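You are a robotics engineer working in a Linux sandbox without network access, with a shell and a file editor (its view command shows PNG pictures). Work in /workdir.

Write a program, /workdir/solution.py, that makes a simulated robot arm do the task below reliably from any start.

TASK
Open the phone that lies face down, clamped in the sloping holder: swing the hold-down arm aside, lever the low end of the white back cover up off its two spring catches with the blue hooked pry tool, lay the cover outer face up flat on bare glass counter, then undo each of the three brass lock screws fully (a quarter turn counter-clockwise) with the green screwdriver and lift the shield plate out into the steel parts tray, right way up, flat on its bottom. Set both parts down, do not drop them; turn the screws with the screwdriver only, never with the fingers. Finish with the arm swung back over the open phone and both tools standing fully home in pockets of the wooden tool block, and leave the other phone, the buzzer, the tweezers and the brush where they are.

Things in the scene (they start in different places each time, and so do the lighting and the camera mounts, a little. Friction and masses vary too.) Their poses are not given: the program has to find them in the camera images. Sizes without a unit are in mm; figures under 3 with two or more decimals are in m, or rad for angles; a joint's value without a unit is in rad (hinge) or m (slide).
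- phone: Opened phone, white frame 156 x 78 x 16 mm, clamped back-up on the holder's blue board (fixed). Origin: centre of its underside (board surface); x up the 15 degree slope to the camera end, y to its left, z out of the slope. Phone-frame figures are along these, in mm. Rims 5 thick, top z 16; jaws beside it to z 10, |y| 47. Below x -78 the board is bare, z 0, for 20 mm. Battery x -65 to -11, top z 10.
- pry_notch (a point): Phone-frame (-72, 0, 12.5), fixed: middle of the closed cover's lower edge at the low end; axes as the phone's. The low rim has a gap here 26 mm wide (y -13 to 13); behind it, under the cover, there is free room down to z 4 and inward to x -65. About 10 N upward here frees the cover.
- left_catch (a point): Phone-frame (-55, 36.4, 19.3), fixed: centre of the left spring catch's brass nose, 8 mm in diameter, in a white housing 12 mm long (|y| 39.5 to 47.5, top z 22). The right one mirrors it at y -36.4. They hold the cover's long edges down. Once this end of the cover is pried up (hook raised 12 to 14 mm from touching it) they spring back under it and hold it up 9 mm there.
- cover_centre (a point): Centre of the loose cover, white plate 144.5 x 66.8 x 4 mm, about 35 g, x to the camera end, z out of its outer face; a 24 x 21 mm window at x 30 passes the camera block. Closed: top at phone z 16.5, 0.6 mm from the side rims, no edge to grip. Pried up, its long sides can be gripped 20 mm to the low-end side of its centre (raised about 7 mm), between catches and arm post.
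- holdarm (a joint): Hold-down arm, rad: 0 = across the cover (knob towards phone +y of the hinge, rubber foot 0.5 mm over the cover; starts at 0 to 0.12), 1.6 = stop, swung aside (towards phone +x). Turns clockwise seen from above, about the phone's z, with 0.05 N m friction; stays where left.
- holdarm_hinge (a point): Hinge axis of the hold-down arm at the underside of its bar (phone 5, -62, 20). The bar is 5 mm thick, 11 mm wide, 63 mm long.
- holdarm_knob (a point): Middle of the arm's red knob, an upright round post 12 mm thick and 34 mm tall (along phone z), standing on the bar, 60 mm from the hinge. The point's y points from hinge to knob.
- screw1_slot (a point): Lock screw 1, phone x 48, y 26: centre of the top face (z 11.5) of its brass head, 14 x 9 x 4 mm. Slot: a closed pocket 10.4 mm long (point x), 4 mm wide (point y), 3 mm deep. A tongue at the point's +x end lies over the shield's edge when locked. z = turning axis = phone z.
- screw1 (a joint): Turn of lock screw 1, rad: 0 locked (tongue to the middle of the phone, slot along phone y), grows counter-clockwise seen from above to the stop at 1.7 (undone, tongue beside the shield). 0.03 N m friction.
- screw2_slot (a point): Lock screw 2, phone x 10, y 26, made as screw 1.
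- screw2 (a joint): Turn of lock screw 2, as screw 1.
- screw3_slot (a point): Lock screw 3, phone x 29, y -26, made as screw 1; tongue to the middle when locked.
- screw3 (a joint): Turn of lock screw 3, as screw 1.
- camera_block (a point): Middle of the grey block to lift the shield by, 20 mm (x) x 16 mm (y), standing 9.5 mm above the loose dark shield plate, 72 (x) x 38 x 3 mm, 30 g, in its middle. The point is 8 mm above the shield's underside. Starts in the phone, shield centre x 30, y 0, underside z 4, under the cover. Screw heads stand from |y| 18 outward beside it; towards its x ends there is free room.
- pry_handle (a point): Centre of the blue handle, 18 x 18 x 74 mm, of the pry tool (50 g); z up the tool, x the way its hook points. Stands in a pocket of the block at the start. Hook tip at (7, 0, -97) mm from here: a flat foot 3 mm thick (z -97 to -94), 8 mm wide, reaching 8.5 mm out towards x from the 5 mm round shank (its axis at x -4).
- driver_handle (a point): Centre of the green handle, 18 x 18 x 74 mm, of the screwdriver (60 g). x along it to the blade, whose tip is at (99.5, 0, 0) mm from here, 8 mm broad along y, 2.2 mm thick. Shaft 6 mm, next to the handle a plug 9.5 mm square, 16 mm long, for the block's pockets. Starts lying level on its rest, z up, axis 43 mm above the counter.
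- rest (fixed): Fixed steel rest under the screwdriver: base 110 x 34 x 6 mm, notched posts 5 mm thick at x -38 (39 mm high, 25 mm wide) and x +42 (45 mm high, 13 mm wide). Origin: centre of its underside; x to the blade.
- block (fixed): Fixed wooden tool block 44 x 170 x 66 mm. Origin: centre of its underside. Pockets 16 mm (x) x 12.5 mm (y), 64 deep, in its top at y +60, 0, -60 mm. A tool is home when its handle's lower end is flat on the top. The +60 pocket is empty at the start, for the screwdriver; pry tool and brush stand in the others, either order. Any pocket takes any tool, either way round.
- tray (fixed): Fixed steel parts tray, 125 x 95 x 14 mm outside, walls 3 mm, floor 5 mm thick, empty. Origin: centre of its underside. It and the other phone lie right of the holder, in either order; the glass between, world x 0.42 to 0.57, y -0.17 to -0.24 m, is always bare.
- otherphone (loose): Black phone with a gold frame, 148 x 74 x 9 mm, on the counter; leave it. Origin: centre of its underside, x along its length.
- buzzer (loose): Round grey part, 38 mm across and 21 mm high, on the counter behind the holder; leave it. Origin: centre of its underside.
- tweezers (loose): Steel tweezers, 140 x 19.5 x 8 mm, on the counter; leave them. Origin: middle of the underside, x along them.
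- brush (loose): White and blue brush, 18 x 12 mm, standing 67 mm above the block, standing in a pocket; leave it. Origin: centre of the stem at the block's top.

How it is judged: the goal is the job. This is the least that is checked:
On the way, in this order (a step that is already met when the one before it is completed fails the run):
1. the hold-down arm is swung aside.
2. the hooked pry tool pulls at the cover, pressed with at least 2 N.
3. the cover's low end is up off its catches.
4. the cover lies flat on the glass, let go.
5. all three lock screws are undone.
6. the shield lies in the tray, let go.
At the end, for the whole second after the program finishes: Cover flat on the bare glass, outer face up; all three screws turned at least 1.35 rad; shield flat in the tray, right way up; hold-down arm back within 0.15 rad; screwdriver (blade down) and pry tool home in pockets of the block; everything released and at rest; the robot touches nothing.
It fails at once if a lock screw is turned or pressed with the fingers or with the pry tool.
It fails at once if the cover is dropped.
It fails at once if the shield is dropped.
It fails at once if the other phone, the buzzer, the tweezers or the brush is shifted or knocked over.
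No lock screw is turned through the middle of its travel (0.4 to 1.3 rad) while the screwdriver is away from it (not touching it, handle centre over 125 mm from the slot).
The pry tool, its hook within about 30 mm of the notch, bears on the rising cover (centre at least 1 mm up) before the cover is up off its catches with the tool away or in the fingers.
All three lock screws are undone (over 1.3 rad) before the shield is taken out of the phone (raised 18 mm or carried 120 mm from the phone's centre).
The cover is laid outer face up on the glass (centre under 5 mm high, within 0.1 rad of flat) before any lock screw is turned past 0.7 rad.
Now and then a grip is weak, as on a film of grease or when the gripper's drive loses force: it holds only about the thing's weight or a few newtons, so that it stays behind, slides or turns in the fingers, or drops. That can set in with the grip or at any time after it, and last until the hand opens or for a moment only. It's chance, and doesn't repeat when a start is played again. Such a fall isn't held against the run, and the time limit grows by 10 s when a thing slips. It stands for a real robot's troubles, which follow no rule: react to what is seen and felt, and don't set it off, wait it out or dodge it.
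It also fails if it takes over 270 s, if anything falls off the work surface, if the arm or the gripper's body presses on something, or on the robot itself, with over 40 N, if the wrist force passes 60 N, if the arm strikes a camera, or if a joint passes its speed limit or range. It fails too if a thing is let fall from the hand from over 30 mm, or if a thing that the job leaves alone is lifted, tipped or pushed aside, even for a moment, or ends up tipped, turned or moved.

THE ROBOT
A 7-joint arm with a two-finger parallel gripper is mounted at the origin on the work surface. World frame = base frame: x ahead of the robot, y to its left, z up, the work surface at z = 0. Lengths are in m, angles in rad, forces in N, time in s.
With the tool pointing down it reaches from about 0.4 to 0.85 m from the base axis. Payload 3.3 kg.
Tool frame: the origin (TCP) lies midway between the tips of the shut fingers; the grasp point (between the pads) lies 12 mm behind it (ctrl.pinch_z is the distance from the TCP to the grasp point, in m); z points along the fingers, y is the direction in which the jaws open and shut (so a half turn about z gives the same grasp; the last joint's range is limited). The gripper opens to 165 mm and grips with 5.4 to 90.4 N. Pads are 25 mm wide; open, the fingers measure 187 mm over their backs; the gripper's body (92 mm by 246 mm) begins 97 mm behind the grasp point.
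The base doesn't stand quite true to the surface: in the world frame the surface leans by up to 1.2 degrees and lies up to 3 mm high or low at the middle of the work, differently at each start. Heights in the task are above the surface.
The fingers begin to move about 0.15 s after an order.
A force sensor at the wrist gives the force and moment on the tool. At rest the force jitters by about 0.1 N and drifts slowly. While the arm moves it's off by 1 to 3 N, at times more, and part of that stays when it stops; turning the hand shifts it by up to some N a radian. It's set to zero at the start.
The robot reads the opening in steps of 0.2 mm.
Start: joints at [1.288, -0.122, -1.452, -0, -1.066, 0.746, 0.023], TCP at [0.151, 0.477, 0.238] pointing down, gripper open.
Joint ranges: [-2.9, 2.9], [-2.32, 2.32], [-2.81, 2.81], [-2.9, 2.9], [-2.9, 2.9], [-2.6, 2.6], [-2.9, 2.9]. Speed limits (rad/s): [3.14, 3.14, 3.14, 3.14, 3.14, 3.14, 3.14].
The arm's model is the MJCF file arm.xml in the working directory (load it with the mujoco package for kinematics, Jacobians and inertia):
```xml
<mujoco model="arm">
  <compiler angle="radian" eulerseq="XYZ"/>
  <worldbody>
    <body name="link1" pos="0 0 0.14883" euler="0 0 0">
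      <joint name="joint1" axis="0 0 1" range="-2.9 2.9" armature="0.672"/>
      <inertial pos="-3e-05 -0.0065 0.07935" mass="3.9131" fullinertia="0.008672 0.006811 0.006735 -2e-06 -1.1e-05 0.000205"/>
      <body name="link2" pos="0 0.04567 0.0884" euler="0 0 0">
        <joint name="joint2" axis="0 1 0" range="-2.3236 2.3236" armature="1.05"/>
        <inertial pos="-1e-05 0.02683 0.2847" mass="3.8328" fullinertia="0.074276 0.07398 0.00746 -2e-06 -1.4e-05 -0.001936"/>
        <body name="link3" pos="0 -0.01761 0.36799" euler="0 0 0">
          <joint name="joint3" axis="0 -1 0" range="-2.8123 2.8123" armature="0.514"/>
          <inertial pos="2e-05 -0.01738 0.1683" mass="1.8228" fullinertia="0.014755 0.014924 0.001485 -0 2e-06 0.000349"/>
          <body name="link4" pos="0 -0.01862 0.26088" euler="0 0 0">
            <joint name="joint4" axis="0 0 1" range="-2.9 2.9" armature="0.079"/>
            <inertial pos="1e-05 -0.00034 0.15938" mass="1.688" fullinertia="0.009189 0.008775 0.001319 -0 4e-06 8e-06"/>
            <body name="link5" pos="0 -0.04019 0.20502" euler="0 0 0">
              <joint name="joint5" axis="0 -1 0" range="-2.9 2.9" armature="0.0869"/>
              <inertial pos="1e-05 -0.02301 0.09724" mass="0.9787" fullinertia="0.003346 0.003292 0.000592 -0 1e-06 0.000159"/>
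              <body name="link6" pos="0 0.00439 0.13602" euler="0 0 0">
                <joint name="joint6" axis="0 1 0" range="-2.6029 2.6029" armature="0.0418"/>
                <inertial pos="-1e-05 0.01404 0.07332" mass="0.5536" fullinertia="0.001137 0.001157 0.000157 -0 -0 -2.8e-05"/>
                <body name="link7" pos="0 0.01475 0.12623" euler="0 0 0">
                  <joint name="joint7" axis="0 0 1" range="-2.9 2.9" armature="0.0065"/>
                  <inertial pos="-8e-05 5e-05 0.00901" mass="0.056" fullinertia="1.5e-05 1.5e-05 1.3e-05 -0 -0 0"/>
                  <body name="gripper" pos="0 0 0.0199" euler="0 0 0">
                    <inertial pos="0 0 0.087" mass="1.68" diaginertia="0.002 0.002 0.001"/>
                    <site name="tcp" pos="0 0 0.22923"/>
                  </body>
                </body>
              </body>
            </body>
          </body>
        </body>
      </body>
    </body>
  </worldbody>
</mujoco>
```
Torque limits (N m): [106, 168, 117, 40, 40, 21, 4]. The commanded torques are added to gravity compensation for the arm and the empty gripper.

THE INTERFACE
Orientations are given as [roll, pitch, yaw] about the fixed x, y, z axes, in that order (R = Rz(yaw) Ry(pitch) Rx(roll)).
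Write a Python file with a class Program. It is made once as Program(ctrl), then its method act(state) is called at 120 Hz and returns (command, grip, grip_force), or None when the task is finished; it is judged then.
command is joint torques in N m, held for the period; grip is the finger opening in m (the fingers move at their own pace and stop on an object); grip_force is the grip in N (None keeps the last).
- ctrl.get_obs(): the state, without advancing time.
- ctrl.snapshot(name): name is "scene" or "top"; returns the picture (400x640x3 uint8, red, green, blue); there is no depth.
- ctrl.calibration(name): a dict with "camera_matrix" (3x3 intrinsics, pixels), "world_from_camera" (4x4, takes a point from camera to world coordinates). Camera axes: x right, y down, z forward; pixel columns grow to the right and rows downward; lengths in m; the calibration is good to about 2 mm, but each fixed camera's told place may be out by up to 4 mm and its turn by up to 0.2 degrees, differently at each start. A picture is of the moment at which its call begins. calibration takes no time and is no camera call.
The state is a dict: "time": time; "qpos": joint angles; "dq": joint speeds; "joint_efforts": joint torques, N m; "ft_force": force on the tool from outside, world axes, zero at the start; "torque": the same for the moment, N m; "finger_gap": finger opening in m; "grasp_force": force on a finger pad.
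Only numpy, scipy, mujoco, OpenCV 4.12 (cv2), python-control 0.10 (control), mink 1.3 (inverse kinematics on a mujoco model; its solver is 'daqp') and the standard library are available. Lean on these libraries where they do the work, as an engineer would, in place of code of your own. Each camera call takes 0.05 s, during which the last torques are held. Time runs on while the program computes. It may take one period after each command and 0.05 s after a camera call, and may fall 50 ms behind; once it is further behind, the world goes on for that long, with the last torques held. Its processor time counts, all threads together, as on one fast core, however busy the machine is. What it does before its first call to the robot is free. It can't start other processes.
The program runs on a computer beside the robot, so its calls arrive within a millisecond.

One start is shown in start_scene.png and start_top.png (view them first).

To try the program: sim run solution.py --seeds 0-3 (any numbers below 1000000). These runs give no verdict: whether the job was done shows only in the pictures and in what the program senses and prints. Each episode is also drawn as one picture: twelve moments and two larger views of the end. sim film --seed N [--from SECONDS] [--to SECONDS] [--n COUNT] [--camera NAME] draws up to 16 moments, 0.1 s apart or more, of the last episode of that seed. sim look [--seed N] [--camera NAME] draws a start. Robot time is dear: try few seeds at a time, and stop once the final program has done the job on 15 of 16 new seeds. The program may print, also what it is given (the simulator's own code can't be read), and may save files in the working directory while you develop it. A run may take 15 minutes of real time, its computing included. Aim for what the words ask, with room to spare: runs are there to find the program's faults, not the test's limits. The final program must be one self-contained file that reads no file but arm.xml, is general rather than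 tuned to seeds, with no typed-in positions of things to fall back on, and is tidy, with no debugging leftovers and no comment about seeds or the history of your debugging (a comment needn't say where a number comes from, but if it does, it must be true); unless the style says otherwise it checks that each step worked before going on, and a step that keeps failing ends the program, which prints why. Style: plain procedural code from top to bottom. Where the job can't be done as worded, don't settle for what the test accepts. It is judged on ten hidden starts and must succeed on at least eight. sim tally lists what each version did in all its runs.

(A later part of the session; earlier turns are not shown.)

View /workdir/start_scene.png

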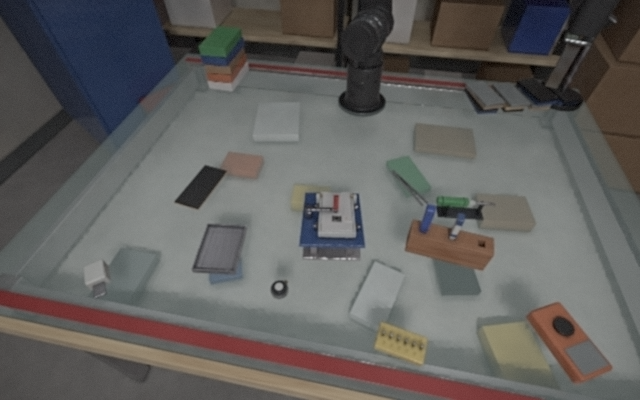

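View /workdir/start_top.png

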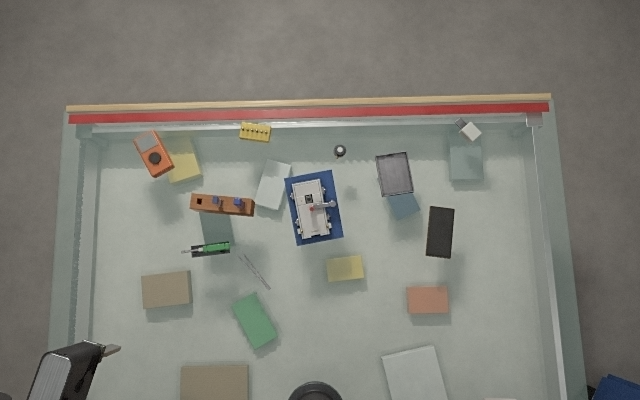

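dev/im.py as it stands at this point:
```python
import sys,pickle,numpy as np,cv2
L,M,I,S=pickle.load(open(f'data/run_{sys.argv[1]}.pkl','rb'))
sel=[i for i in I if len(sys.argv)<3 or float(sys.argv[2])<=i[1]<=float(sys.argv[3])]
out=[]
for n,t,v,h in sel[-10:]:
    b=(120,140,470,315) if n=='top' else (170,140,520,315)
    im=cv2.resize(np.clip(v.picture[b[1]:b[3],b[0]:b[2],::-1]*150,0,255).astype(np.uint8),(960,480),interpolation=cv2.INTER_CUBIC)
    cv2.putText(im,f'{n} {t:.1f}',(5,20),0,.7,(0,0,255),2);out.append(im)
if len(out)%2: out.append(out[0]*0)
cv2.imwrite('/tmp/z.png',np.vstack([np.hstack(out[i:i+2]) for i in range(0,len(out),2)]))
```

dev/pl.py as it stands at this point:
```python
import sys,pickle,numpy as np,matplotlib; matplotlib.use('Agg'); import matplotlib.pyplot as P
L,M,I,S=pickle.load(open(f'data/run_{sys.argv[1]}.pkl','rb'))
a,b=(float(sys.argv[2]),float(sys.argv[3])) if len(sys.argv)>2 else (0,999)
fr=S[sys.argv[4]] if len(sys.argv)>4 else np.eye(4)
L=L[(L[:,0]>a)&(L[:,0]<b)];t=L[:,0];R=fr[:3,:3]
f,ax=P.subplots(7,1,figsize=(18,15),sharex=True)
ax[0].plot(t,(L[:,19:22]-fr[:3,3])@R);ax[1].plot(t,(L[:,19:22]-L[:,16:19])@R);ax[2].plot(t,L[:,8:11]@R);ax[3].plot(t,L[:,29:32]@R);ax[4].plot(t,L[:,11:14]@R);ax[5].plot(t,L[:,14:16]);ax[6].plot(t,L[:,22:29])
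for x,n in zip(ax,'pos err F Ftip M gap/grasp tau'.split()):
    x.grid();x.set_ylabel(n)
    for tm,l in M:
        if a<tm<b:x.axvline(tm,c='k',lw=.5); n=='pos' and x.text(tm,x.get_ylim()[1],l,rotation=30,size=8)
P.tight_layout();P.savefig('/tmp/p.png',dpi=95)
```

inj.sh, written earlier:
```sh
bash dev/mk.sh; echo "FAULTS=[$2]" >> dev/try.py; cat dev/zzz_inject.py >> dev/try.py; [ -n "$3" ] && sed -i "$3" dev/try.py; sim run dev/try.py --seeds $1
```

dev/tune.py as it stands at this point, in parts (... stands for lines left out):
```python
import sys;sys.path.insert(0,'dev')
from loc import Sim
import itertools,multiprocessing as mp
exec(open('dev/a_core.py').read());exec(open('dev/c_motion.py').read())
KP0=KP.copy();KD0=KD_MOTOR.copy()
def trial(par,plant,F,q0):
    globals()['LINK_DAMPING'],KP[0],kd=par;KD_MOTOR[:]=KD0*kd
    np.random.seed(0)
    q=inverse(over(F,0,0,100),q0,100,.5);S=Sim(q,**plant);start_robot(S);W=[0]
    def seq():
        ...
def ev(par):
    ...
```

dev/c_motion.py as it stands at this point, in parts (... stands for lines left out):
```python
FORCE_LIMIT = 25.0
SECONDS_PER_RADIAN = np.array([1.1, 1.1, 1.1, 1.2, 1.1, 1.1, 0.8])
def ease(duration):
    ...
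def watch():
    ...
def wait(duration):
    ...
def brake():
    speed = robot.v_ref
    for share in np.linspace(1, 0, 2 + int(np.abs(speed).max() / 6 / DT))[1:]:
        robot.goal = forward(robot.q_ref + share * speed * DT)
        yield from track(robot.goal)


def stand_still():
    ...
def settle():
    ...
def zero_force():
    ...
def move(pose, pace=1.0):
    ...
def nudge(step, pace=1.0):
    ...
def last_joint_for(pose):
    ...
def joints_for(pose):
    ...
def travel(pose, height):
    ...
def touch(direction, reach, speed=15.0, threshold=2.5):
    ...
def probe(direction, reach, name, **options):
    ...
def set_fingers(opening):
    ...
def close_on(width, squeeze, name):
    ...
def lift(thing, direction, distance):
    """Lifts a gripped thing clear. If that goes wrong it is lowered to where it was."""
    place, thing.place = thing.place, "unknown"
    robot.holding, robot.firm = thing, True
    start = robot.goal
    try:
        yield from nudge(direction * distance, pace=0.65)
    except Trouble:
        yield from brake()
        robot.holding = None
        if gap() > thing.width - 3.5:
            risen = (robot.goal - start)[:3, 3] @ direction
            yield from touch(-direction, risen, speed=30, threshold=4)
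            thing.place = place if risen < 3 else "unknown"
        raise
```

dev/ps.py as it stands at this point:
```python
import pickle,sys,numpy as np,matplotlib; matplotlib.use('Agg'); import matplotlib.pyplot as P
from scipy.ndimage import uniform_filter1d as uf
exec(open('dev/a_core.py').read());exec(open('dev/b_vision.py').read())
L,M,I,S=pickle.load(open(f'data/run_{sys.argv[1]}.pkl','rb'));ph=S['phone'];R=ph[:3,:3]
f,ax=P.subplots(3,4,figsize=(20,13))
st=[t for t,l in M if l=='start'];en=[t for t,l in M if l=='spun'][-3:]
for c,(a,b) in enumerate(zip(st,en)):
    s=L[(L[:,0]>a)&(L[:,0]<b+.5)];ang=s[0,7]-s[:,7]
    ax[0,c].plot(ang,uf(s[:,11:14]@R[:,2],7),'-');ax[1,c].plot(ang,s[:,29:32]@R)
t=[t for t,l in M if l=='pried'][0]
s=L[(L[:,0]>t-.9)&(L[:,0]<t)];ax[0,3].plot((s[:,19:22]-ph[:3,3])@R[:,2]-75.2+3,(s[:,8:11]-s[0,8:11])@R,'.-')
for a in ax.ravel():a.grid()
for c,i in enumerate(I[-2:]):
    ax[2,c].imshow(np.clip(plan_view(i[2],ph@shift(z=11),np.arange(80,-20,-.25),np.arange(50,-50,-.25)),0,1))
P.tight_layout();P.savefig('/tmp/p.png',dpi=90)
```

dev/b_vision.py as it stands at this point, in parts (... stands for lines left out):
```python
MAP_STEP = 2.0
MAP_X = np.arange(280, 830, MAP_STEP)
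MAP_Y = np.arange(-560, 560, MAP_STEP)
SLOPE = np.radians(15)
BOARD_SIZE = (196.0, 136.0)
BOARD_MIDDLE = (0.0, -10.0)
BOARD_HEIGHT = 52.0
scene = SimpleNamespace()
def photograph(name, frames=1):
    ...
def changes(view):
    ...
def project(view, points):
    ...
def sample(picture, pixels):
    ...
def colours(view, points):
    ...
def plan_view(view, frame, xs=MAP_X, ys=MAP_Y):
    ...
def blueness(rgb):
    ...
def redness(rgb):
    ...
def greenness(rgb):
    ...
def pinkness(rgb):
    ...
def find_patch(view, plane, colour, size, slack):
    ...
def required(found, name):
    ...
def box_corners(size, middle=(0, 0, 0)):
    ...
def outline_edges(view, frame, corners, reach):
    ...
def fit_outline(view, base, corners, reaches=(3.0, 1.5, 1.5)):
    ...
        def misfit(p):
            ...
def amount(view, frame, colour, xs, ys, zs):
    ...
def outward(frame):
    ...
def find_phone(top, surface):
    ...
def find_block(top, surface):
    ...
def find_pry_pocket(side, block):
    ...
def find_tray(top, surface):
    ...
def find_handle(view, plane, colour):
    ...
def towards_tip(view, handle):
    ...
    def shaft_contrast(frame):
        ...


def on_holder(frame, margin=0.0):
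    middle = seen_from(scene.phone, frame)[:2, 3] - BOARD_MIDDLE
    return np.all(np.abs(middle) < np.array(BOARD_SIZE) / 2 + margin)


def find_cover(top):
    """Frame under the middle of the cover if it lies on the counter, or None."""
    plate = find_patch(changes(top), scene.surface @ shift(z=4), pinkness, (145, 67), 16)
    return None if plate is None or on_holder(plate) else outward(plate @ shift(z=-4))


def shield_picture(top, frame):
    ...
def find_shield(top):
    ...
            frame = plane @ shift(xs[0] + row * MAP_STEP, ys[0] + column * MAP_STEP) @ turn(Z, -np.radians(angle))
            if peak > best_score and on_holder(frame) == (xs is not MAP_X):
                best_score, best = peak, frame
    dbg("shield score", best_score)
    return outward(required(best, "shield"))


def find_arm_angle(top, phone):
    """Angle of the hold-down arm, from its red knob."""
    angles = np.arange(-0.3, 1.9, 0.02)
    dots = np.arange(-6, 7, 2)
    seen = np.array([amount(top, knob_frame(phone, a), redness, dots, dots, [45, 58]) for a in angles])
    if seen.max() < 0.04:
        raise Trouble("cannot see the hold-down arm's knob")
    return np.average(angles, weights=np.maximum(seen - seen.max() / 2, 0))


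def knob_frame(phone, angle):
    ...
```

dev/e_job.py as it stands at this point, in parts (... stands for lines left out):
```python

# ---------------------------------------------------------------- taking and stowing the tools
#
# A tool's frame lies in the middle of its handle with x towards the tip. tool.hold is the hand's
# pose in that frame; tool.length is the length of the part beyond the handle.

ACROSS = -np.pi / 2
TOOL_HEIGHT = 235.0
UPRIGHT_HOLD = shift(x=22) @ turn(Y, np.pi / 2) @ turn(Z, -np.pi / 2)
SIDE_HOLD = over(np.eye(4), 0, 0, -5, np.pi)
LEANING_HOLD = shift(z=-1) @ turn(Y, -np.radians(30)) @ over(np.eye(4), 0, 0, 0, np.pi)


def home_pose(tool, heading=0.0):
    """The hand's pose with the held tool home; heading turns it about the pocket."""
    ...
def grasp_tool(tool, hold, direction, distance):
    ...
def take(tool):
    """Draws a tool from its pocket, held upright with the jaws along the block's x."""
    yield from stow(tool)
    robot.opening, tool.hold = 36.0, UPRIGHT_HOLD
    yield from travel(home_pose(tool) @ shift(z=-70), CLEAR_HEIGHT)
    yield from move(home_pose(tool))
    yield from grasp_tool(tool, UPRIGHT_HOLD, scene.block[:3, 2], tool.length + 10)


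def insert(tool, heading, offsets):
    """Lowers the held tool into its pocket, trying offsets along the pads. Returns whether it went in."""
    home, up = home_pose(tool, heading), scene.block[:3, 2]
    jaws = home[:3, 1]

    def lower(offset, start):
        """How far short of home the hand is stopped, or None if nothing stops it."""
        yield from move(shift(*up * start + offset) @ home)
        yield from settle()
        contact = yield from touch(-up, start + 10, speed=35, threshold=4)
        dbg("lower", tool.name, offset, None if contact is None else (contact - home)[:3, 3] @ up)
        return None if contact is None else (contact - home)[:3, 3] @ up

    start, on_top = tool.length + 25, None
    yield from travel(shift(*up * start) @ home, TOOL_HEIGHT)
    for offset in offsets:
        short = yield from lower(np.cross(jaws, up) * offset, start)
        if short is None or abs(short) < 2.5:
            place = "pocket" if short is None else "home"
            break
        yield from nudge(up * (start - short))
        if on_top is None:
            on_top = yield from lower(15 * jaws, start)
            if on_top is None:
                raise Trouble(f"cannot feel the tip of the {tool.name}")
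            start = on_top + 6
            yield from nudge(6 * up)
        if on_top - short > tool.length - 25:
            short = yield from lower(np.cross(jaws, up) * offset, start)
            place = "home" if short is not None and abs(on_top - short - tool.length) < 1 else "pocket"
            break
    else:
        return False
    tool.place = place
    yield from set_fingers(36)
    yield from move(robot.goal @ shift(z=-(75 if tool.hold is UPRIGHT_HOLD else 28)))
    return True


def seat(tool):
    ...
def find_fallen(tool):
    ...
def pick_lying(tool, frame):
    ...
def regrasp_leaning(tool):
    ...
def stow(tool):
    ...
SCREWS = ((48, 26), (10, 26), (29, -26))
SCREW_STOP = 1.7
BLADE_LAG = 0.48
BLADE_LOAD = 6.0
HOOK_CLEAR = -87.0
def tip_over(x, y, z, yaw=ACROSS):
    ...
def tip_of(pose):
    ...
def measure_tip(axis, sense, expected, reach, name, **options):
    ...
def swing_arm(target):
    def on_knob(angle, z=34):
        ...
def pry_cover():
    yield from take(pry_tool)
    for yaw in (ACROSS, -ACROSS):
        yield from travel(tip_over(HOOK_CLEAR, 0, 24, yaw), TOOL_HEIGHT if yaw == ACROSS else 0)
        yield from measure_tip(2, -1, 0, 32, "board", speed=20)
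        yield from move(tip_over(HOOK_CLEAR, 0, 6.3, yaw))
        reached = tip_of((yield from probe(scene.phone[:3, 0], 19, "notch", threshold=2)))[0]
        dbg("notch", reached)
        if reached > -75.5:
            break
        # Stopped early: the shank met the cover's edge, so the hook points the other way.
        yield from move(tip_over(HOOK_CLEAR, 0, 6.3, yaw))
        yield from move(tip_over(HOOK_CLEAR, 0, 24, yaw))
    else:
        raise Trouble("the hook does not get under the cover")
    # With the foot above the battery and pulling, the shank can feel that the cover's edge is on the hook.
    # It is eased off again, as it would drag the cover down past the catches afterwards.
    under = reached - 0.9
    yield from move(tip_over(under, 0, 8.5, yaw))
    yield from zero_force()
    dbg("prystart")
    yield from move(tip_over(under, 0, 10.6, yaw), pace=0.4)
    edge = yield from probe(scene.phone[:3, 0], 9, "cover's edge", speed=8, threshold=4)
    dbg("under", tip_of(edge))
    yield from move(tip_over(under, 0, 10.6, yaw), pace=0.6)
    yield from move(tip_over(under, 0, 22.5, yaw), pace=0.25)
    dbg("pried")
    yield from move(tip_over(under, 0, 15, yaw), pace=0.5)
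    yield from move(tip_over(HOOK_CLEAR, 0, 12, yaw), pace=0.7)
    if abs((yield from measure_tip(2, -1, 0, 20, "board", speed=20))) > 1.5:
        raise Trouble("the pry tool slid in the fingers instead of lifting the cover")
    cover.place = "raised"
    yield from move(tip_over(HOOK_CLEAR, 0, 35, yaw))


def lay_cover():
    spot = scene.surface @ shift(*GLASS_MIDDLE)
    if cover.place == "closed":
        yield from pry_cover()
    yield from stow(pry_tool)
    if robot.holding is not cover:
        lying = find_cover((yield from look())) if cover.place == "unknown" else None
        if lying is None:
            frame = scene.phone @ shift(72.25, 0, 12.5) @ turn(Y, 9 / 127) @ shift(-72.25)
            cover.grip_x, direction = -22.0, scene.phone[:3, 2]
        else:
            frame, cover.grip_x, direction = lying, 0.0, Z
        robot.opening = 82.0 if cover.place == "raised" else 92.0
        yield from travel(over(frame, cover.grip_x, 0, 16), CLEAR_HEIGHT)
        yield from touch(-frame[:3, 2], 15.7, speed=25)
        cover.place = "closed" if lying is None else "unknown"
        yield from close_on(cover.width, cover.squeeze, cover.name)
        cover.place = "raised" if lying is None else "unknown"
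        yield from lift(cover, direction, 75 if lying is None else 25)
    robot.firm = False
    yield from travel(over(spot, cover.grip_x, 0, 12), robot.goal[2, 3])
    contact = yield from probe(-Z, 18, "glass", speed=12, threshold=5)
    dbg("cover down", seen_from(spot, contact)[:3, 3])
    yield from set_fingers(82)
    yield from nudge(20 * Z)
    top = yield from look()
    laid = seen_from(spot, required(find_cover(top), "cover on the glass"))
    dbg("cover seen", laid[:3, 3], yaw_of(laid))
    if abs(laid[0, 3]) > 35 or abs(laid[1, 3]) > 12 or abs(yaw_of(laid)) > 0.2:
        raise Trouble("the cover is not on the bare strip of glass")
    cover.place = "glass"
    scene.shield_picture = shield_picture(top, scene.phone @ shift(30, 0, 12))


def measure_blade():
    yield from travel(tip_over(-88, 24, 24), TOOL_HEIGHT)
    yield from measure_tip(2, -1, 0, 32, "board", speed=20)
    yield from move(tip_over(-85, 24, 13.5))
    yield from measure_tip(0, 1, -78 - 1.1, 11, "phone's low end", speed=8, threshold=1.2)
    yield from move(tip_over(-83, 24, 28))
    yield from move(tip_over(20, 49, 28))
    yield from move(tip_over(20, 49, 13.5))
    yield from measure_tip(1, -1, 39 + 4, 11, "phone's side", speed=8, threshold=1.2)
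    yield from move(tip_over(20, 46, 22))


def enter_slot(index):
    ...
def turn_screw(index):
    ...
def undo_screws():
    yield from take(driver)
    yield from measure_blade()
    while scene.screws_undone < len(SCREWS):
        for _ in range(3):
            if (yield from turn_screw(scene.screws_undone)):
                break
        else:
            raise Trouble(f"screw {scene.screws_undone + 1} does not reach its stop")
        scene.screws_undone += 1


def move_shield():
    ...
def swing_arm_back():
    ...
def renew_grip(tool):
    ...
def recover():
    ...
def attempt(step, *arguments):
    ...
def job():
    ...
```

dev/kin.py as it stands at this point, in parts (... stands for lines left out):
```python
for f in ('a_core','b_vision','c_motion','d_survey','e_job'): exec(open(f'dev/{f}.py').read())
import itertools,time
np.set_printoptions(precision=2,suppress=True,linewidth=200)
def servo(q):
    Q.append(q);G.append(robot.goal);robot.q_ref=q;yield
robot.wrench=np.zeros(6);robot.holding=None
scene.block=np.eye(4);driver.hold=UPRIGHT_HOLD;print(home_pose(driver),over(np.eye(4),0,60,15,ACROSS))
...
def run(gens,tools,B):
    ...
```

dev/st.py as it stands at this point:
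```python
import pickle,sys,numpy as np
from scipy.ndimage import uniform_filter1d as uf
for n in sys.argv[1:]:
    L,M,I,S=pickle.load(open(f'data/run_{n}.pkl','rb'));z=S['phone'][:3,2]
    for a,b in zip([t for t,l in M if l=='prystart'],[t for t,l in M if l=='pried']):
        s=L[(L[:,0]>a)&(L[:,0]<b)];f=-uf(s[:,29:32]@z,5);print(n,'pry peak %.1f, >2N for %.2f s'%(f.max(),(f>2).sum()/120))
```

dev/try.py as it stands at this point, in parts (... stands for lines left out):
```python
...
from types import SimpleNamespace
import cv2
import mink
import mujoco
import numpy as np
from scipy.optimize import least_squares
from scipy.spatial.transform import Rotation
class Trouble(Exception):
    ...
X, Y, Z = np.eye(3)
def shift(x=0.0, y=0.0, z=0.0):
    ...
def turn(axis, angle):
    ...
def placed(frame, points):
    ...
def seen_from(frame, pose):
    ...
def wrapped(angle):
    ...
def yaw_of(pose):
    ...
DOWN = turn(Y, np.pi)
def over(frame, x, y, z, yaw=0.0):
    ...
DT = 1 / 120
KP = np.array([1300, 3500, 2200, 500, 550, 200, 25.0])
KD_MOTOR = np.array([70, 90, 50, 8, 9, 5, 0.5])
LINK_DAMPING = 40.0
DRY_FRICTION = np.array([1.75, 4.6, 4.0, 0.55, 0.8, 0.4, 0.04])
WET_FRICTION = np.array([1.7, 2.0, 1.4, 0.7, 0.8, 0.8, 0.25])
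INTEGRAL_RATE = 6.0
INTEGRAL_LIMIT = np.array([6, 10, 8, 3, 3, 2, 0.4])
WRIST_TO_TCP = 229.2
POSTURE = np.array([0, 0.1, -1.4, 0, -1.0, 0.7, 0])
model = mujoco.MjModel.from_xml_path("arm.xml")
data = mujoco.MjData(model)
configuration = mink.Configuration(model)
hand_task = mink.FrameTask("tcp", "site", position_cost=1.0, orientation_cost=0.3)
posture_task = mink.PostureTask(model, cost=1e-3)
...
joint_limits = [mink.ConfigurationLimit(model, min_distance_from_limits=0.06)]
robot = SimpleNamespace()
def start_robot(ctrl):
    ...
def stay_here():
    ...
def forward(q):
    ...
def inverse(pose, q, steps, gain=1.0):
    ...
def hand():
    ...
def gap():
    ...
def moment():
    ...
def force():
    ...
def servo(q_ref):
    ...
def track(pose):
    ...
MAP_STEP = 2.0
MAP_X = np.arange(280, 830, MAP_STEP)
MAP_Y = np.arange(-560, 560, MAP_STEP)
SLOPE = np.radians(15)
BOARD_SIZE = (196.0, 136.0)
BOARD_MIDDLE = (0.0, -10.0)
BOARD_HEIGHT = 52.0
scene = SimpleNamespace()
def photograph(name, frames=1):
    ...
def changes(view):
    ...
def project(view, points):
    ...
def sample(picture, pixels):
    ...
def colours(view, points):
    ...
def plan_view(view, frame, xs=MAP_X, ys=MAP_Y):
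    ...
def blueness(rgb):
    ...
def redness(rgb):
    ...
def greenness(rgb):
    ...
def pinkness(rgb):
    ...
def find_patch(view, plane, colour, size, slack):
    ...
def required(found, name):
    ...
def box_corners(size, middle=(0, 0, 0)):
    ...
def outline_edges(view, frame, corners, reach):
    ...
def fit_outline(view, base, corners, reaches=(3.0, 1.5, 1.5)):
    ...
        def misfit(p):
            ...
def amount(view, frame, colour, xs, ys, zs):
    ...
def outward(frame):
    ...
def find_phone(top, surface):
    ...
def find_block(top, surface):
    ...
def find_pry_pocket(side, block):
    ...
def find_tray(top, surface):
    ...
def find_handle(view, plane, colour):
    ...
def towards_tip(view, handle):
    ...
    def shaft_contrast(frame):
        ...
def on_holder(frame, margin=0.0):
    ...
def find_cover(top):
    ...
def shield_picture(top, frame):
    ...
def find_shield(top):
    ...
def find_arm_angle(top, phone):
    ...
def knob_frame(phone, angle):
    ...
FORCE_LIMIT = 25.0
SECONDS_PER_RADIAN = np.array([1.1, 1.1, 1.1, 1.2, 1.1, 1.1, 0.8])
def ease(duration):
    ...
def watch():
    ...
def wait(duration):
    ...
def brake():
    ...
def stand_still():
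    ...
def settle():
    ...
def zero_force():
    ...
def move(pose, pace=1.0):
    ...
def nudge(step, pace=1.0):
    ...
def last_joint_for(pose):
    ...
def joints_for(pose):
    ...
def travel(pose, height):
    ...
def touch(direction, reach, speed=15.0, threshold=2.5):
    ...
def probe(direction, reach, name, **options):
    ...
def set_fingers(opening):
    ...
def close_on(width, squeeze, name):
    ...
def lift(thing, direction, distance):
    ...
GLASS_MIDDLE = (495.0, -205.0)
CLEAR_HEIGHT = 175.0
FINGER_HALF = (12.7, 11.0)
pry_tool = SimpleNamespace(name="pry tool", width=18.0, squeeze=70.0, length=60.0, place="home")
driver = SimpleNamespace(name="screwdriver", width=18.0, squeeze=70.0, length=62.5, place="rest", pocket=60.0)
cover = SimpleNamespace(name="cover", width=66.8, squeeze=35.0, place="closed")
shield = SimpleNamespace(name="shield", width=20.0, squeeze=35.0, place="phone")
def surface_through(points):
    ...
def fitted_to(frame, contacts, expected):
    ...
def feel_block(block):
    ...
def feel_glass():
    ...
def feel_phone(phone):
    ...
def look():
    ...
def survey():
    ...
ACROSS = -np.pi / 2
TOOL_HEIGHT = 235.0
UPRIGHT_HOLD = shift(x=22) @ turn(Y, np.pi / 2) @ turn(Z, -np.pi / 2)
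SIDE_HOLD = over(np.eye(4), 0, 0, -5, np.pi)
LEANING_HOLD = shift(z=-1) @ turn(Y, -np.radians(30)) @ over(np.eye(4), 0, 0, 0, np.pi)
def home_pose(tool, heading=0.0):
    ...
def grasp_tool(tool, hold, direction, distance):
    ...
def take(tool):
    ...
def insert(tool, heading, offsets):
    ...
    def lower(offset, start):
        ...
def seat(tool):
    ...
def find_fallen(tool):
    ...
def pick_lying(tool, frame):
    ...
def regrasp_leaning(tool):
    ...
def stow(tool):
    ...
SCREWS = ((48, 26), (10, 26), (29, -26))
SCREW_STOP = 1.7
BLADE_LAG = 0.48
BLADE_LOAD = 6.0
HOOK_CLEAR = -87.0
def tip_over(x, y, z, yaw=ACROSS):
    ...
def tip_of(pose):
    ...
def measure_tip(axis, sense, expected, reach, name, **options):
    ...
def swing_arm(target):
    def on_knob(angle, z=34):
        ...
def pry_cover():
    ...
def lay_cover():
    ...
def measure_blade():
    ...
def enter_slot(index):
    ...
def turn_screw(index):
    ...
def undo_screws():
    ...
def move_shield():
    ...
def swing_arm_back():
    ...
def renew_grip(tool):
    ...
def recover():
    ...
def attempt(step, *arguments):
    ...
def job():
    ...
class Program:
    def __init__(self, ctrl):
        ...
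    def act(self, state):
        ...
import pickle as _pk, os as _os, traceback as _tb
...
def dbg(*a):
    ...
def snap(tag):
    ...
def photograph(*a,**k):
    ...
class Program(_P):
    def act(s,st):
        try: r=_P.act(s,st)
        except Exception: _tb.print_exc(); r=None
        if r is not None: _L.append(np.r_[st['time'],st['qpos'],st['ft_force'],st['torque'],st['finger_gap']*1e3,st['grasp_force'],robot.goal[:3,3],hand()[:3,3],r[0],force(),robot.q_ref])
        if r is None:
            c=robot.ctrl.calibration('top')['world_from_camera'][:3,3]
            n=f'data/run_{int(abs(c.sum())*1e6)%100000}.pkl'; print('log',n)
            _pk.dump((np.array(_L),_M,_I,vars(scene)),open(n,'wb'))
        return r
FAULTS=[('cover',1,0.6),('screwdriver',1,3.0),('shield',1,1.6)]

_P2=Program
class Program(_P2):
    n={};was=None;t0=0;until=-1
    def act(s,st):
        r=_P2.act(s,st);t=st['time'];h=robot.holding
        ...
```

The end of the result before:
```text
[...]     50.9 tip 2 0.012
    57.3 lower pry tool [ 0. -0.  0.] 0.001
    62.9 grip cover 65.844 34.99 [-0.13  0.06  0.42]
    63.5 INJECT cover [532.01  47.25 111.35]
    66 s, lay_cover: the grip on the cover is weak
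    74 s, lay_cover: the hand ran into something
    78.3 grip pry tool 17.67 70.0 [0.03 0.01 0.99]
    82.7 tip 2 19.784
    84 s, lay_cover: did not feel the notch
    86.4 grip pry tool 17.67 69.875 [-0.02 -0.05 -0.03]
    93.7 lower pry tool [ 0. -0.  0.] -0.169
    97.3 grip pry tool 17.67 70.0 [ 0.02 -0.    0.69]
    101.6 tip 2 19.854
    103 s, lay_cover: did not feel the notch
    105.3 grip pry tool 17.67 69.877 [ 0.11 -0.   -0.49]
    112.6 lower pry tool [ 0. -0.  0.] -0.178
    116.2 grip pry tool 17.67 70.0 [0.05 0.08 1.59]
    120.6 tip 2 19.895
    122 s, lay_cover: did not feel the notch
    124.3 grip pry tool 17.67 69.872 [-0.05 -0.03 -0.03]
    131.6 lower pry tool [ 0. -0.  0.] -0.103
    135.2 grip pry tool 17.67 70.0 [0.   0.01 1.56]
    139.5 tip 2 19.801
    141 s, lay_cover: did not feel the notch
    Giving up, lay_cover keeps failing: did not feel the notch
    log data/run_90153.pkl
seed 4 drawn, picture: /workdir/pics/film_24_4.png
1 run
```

```bash
cd /workdir; python dev/im.py 90153 40 135;  python dev/pl.py 90153 62 76 phone; sim film --seed 4 --from 63.2 --to 76 --n 12 --camera scene
```

View /tmp/z.png

View /tmp/p.png

View /workdir/pics/film_24_4.png

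```text
picture: /workdir/pics/part_1_4.png
```

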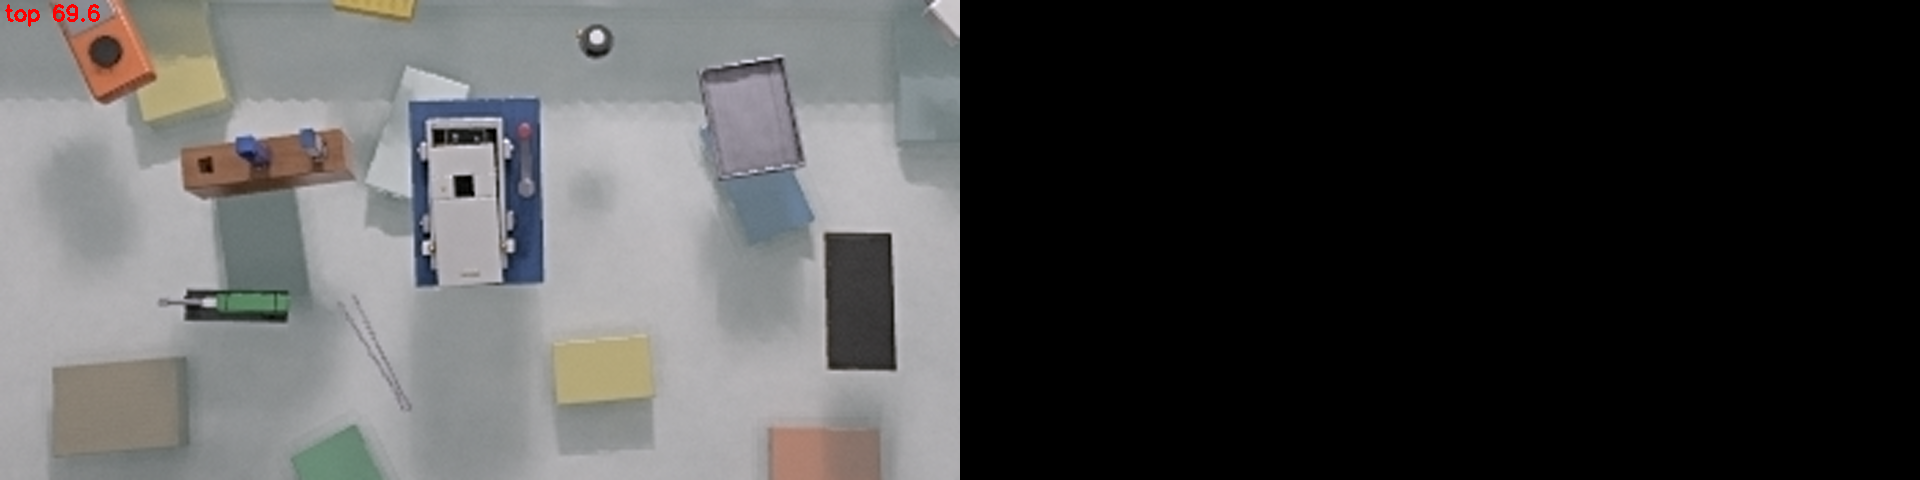

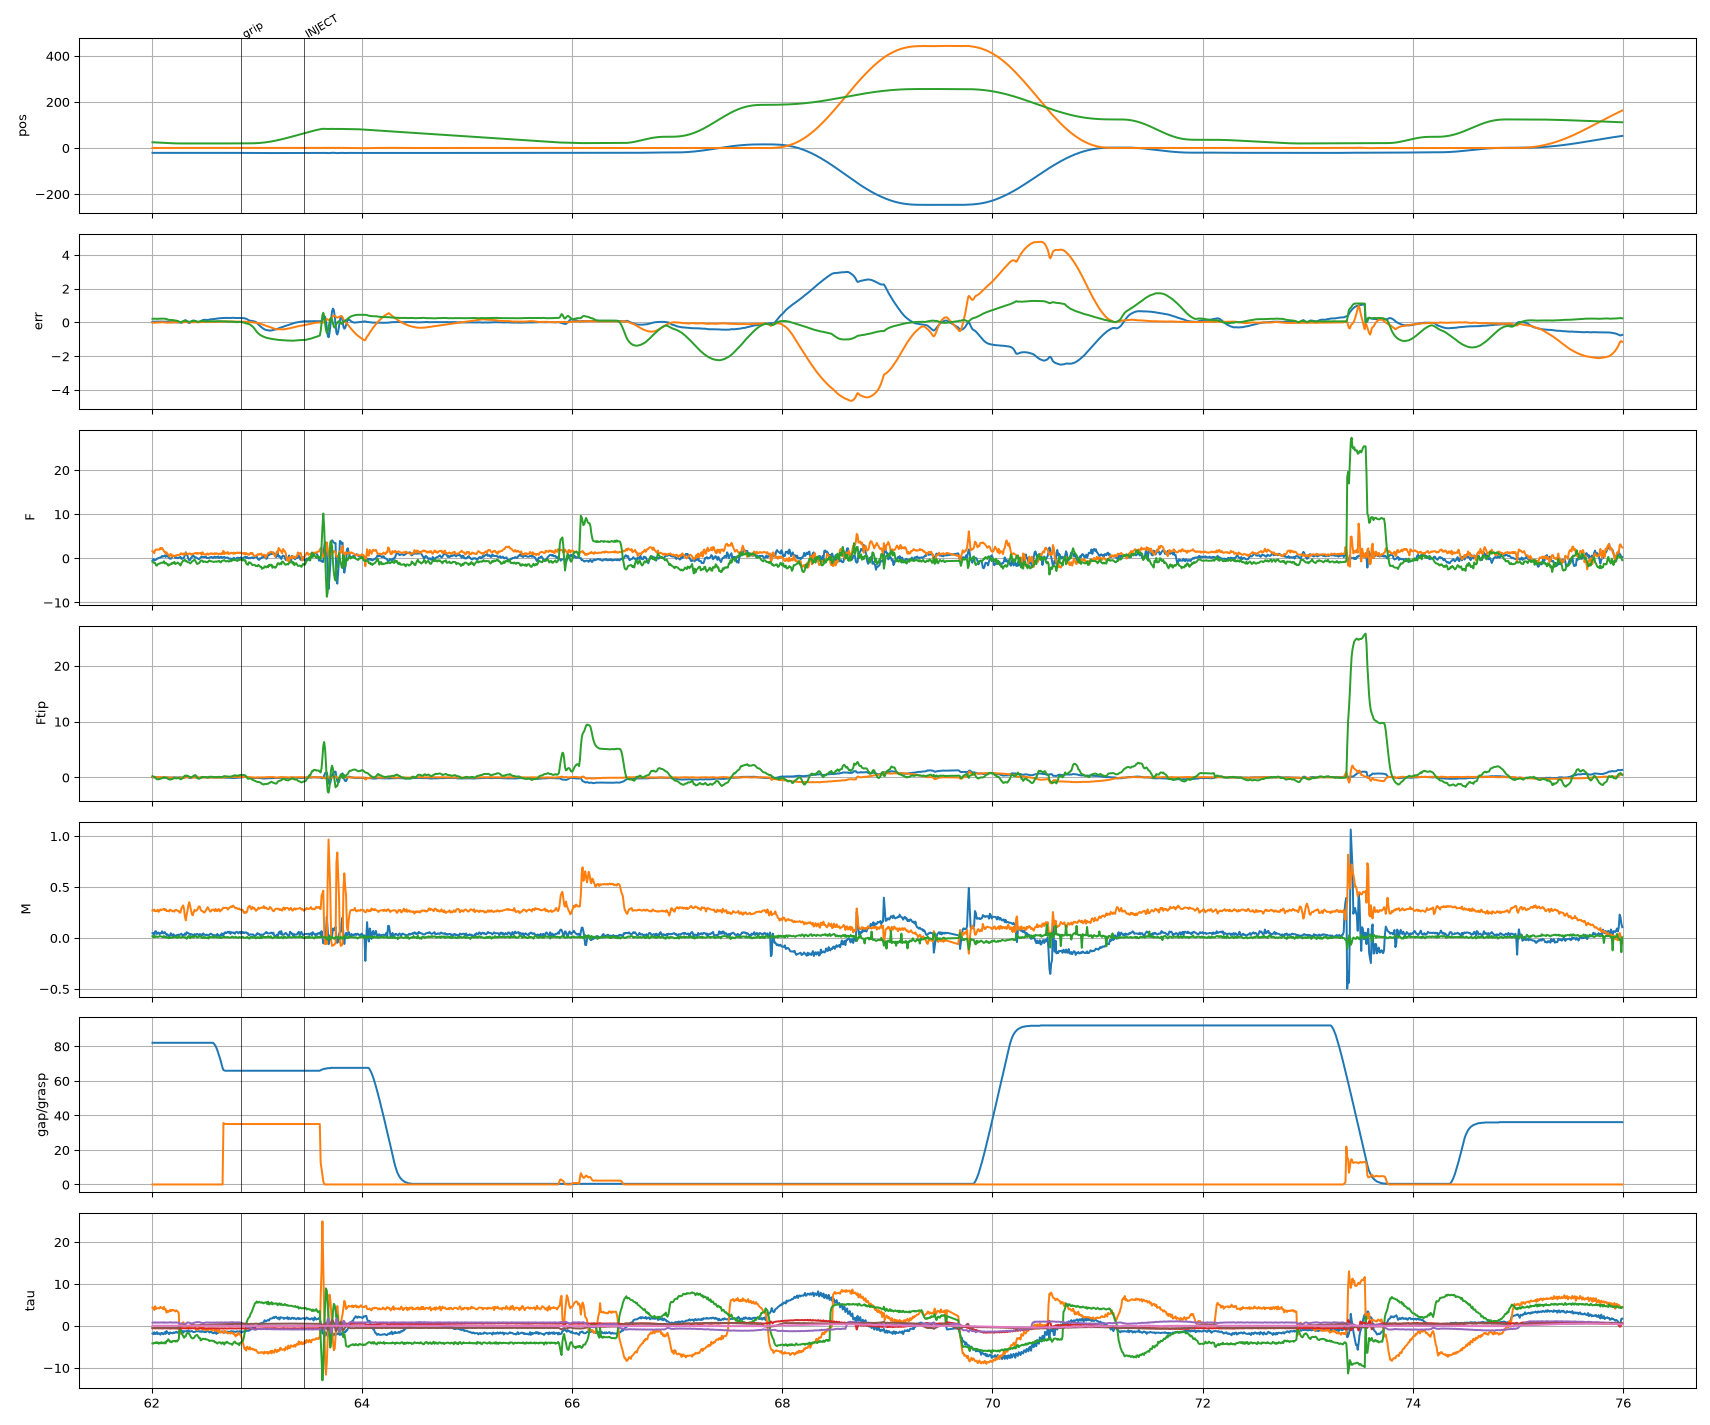

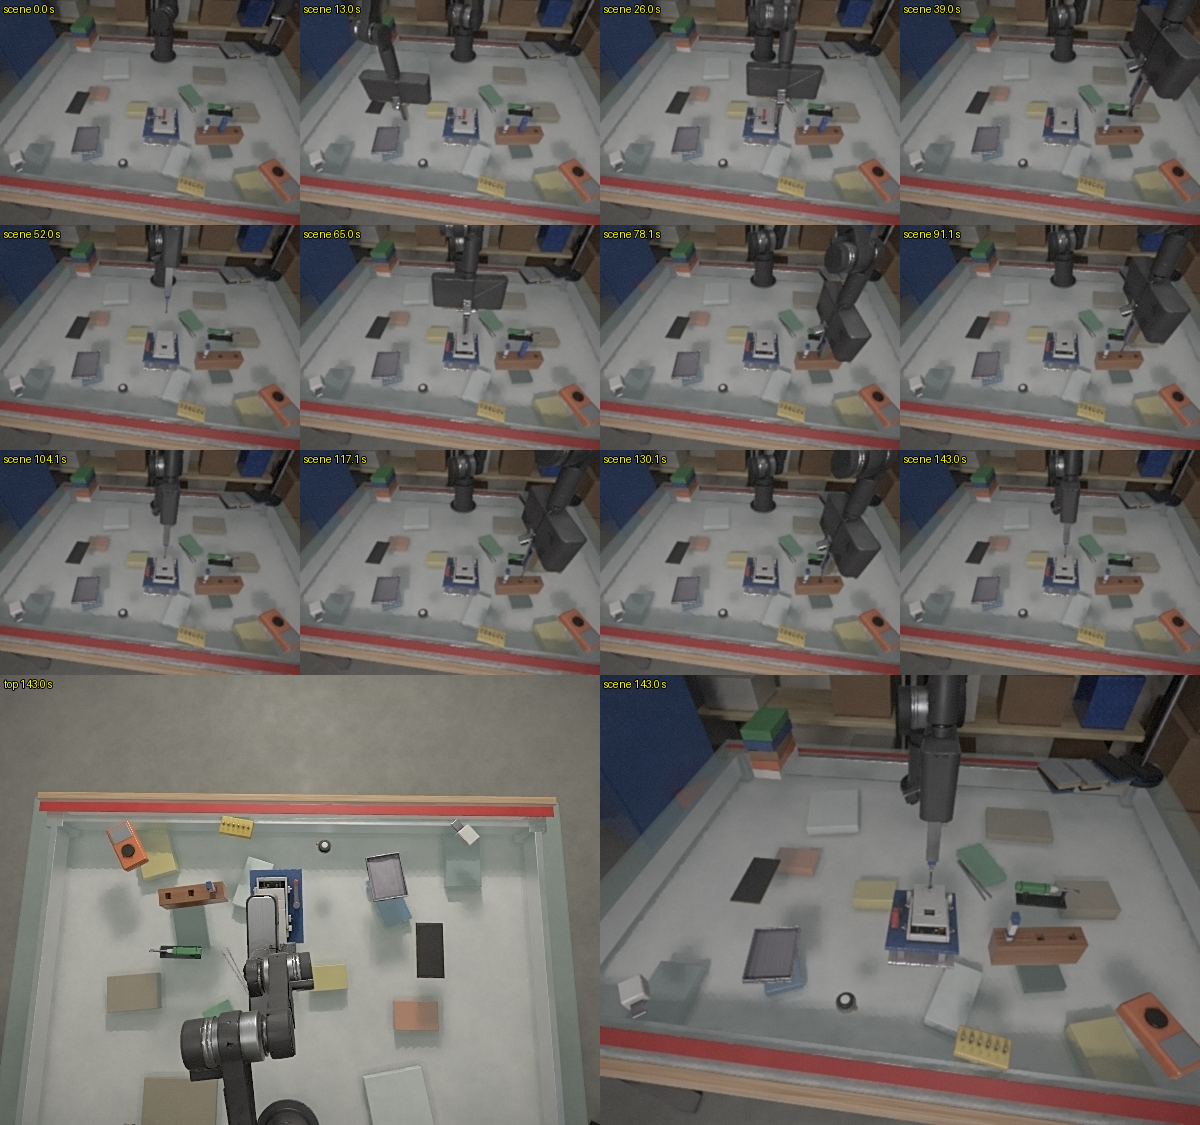

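```bash
cd /workdir; python - <<'E'
s=open('dev/c_motion.py').read()
s=s.replace('2 + int(np.abs(speed).max() / 6 / DT)','12 + int(np.abs(speed).max() / 5 / DT)')
a=s.index('    except Trouble:')
s=s[:a]+'''    except Trouble:
        yield from brake()
        if robot.holding:
            risen = (robot.goal - start)[:3, 3] @ direction
            yield from touch(-direction, risen, speed=30, threshold=4)
            robot.holding, thing.place = None, place if risen < 3 else "unknown"
        raise
'''
open('dev/c_motion.py','w').write(s)
s=open('dev/b_vision.py').read()
a=s.index('def find_cover');b=s.index('def find_arm_angle')
s=s[:a]+'''def best_match(top, plane, xs, ys, pattern, angles):
    """Score and frame of the best match of a grey pattern on part of a plane."""
    grey = plan_view(top, plane, xs, ys).mean(axis=2)
    rows, columns = pattern.shape
    matches = []
    for angle in angles:
        spin = cv2.getRotationMatrix2D((len(ys) / 2, len(xs) / 2), angle, 1.0)
        spun = cv2.warpAffine(grey, spin, grey.shape[::-1], borderMode=cv2.BORDER_REPLICATE)
        _, peak, _, spot = cv2.minMaxLoc(cv2.matchTemplate(spun, pattern, cv2.TM_CCOEFF_NORMED))
        column, row = cv2.invertAffineTransform(spin) @ (spot[0] + (columns - 1) / 2, spot[1] + (rows - 1) / 2, 1)
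        frame = plane @ shift(xs[0] + row * MAP_STEP, ys[0] + column * MAP_STEP) @ turn(Z, -np.radians(angle))
        matches.append((peak, frame))
    return max(matches, key=lambda match: match[0])


def find_cover_on_counter(top):
    """Frame under the middle of the cover, or None."""
    plate = find_patch(changes(top), scene.surface @ shift(z=4), pinkness, (145, 67), 16)
    return None if plate is None or on_holder(plate) else outward(plate @ shift(z=-4))


def find_cover_on_holder(top):
    """Frame under the middle of the cover, taken to lie level with the phone's rims."""
    pattern = np.pad(np.ones((72, 33), np.float32), 5)
    pattern[50:62, 16:27] = 0.5
    score, plate = best_match(top, scene.phone @ shift(z=21), np.arange(-170, 130, MAP_STEP),
                              np.arange(-110, 100, MAP_STEP), pattern, range(-45, 46, 3))
    dbg("cover score", score, seen_from(scene.phone, plate)[:3, 3], yaw_of(seen_from(scene.phone, plate)))
    return required(plate if score > 0.3 else None, "cover") @ shift(z=-4.5)


def shield_pattern(top):
    frame = scene.phone @ shift(30, 0, 12)
    return plan_view(top, frame, np.arange(-32, 33, MAP_STEP), np.arange(-12, 13, MAP_STEP)).mean(axis=2)


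def find_shield(top):
    """Frame on the shield's camera block, on the holder or the counter, from how it looked in the phone."""
    span, angles = np.arange(-120, 120, MAP_STEP), range(0, 360, 6)
    high = best_match(top, scene.phone @ shift(z=14), span, span, scene.shield_pattern, angles)
    low = best_match(top, scene.surface @ shift(z=12), MAP_X, MAP_Y[MAP_Y < 100], scene.shield_pattern, angles)
    score, frame = high if on_holder(high[1]) and (high[0] > low[0] or on_holder(low[1])) else low
    dbg("shield score", high[0], low[0])
    return outward(required(frame if score > 0.55 else None, "shield"))


'''+s[b:]
open('dev/b_vision.py','w').write(s)
s=open('dev/e_job.py').read()
a=s.index('def lay_cover');b=s.index('def measure_blade')
s=s[:a]+'''def pick_cover():
    """Takes the cover by its long sides: on the phone, between the catches and the arm's post."""
    frame = scene.phone @ shift(72.25, 0, 12.5) @ turn(Y, 9 / 127) @ shift(-72.25)
    opening = 82.0
    if cover.place == "unknown":
        top = yield from look()
        frame, opening = find_cover_on_counter(top), 92.0
        if frame is None:
            frame = find_cover_on_holder(top)
    offset = seen_from(scene.phone, frame)[:2, 3]
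    cover.grip_x = np.clip(-22 - offset[0], -50, 50) if on_holder(frame) else 0.0
    robot.opening = opening
    yield from travel(over(frame, cover.grip_x, 0, 16), CLEAR_HEIGHT)
    yield from touch(-frame[:3, 2], 15.7, speed=25)
    # If the fingers find no edge with the cover in its seat, the catches have it again.
    place, cover.place = cover.place, "closed" if np.linalg.norm(offset) < 5 else "unknown"
    yield from close_on(cover.width, cover.squeeze, cover.name)
    cover.place = place
    yield from lift(cover, frame[:3, 2] if place == "unknown" else scene.phone[:3, 2], 75 if on_holder(frame) else 25)


def lay_cover():
    if cover.place == "closed":
        yield from pry_cover()
    yield from stow(pry_tool)
    if robot.holding is not cover:
        yield from pick_cover()
    robot.firm = False
    spot = scene.surface @ shift(*GLASS_MIDDLE)
    yield from travel(over(spot, cover.grip_x, 0, 12), robot.goal[2, 3])
    contact = yield from probe(-Z, 18, "glass", speed=12, threshold=5)
    dbg("cover down", seen_from(spot, contact)[:3, 3])
    yield from set_fingers(82)
    yield from nudge(20 * Z)
    top = yield from look()
    laid = seen_from(spot, required(find_cover_on_counter(top), "cover on the glass"))
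    dbg("cover seen", laid[:3, 3], yaw_of(laid))
    if abs(laid[0, 3]) > 25 or abs(laid[1, 3]) > 10 or abs(yaw_of(laid)) > 0.15:
        raise Trouble("the cover is not on the bare strip of glass")
    cover.place = "glass"
    scene.shield_pattern = shield_pattern(top)


'''+s[b:]
s=s.replace('''    yield from grasp_tool(tool, UPRIGHT_HOLD, scene.block[:3, 2], tool.length + 10)
''','''    yield from grasp_tool(tool, UPRIGHT_HOLD, scene.block[:3, 2], tool.length + 12)
    yield from nudge(-SIDESTEP * scene.block[:3, 0])
''').replace('TOOL_HEIGHT = 235.0','TOOL_HEIGHT = 235.0\nSIDESTEP = 45.0')
s=s.replace('''    yield from travel(shift(*up * start) @ home, TOOL_HEIGHT)
''','''    above = shift(*up * start) @ home
    if tool.hold is UPRIGHT_HOLD:
        yield from travel(shift(*-SIDESTEP * scene.block[:3, 0]) @ above, above[2, 3])
    else:
        yield from travel(above, TOOL_HEIGHT)
''').replace('tool.length + 25, None','tool.length + 28, None')
s=s.replace('''        yield from travel(tip_over(HOOK_CLEAR, 0, 24, yaw), TOOL_HEIGHT if yaw == ACROSS else 0)''','''        yield from travel(tip_over(HOOK_CLEAR, 0, 24, yaw), robot.goal[2, 3])''').replace('travel(tip_over(-88, 24, 24), TOOL_HEIGHT)','travel(tip_over(-88, 24, 24), robot.goal[2, 3])')
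s=s.replace('''        scene.screws_undone += 1
''','''        scene.screws_undone += 1
    yield from move(tip_over(-60, 0, 26))
''')
open('dev/e_job.py','w').write(s)
E
cat > dev/v3.py <<'E'
import pickle,time
for f in ('a_core','b_vision'): exec(open(f'dev/{f}.py').read())
dbg=print
np.set_printoptions(precision=2,suppress=True)
for n in (90153,64300,81798):
    L,M,I,S=pickle.load(open(f'data/run_{n}.pkl','rb'));vars(scene).update(S)
    for i in I:
        if i[0]=='top' and i[1]>1:
            print(n,i[1])
            try: find_cover_on_holder(i[2])
            except Trouble as e: print(e)
            if n==64300:
                if i[1]<80: scene.shield_pattern=shield_pattern(i[2])
                t=time.time();print(find_shield(i[2])[:3,3],time.time()-t)
E
python dev/v3.py
```

```text
90153 69.5667
cover score 0.6916542649269104 [-21.36   1.94  21.  ] 0.05235987755982988
64300 71.5
cover score 0.3553193211555481 [-11.27 -10.46  21.  ] -0.0523598775598299
shield score 0.9959933161735535 0.8955413699150085
[576.66  33.32  71.51] 0.10401010513305664
64300 146.3667
cover score 0.375203013420105 [-11. -10.  21.] -1.7278707754896898e-17
shield score 0.5887664556503296 0.808315634727478
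[ 667.25 -258.45   10.53] 0.10380840301513672
64300 155.9333
cover score 0.33604493737220764 [-11. -10.  21.] -1.7278707754896898e-17
shield score 0.5762130618095398 0.8093048334121704
[ 667.25 -258.45   10.53] 0.10303115844726562
81798 42.575
cover score 0.5965960025787354 [ 7.22 -1.42 21.  ] -0.05235987755982989
81798 89.95
cover score 0.3482357859611511 [-11. -12.  21.] -1.006092500757576e-18
81798 97.4667
cover score 0.34964609146118164 [-11. -12.  21.] -1.006092500757576e-18
81798 99.3917
cover score 0.34948351979255676 [-11. -12.  21.] -1.006092500757576e-18
81798 101.3167
cover score 0.34980618953704834 [-11. -12.  21.] -1.006092500757576e-18
81798 103.2417
cover score 0.34805741906166077 [-11. -12.  21.] -1.006092500757576e-18
81798 105.1667
cover score 0.3477577269077301 [-11. -12.  21.] -1.006092500757576e-18
```

```bash
cd /workdir; sed -i 's/plate if score > 0.3 else/plate if score > 0.45 else/; s/frame if score > 0.55 else/frame if score > 0.62 else/' dev/b_vision.py; sed -i 's/"closed" if np.linalg.norm(offset) < 5 else/"closed" if offset[0] > -4 and abs(offset[1]) < 5 else/' dev/e_job.py; bash dev/inj.sh 5 "('cover',1,0.6),('screwdriver',1,3.0),('shield',1,1.6)"
```

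```text
seed 5: ran (186.22 s, 0.27 s of it while the program computed)
  peaks (forces smoothed over 0.04 s; joint_speed as a share of its limit): {'wrist_N': 35.45, 'joint_speed': 0.71}
  printed:
    26.6 survey [-0.01  1.71 99.99 -0.33] [-0.18  0.05 -0.01] [ 0.88 -0.34 -0.45] 51.796 0.041 0.0
    30.5 grip knob 11.532 8.0 [ 0.37  0.33 -0.33]
    37.5 grip pry tool 17.67 70.0 [-0.01  0.03  1.29]
    42.3 tip 2 0.192
    44.2 notch -71.647
    44.6 prystart
    46.3 under [-69.13  -0.41  10.29]
    48.2 pried
    50.5 tip 2 0.008
    56.7 lower pry tool [ 0. -0. -0.] 0.06
    62.1 grip cover 65.844 34.998 [-0.01  0.01  0.07]
    62.7 INJECT cover [547.43  25.59 108.27]
    63 s, lay_cover: the cover has left the fingers
    71.2 grip cover 65.844 34.998 [-0.19 -0.09 -0.22]
    72 s, lay_cover: the hand ran into something
    75.4 cover down [ 0.32 -0.35  0.67]
    79.5 cover seen [ 1.45 -1.35  0.  ] 0.024
    83.2 grip screwdriver 17.67 71.337 [-0.7  -1.65  6.14]
    84 s, stow: the grip on the screwdriver is weak
    88.3 grip screwdriver 17.67 69.964 [-0.61 -1.57  5.93]
    97.0 lower screwdriver [0. 0. 0.] 1.242
    103.0 grip screwdriver 17.67 70.0 [-0.04 -0.09 -0.  ]
    103 s, undo_screws: the grip on the screwdriver is weak
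    107.3 grip screwdriver 17.67 70.0 [-0.09 -0.17  1.33]
    112.2 tip 2 -0.043
    113.8 tip 0 0.188
    116.7 tip 1 -0.007
    118.9 slot [48.   26.06  8.6 ]
    118.9 start
    122.4 spun 2.307 [ 0.47  0.24 -0.07] 0.021 [-0.13  0.17  6.28]
    127.0 slot [10.04 26.02  8.6 ]
    127.0 start
    130.4 spun 2.307 [ 0.31  0.13 -0.12] 0.021 [-0.11  0.07  5.81]
    135.0 slot [ 29.05 -25.96   8.54]
    135.0 start
    138.5 spun 2.336 [ 0.38  0.08 -0.17] 0.02 [0.08 0.04 5.85]
    147.6 lower screwdriver [ 0. -0. -0.] 0.041
    153.0 grip shield 19.53 35.001 [-0.91  0.1   2.69]
    154.6 INJECT shield [553.42 -89.01 140.6 ]
    155 s, move_shield: the shield has left the fingers
    159.2 shield score 0.543 0.818
    164.3 shield found [ 486.   -280.17    7.51] 0.0
    166.8 grip shield 19.53 35.0 [-0.01  0.06 -0.1 ]
    170.6 shield down [ 0.03 -0.36  2.41]
    175.0 shield score 0.545 0.776
    175.0 shield seen [-1.  0.  7.] -0.0
    178.4 grip knob 11.532 8.0 [-0.31 -0.1   0.56]
    184.6 arm seen 0.012
    Done.
    log data/run_65200.pkl
seed 5 drawn, picture: /workdir/pics/film_25_5.png
1 run
```

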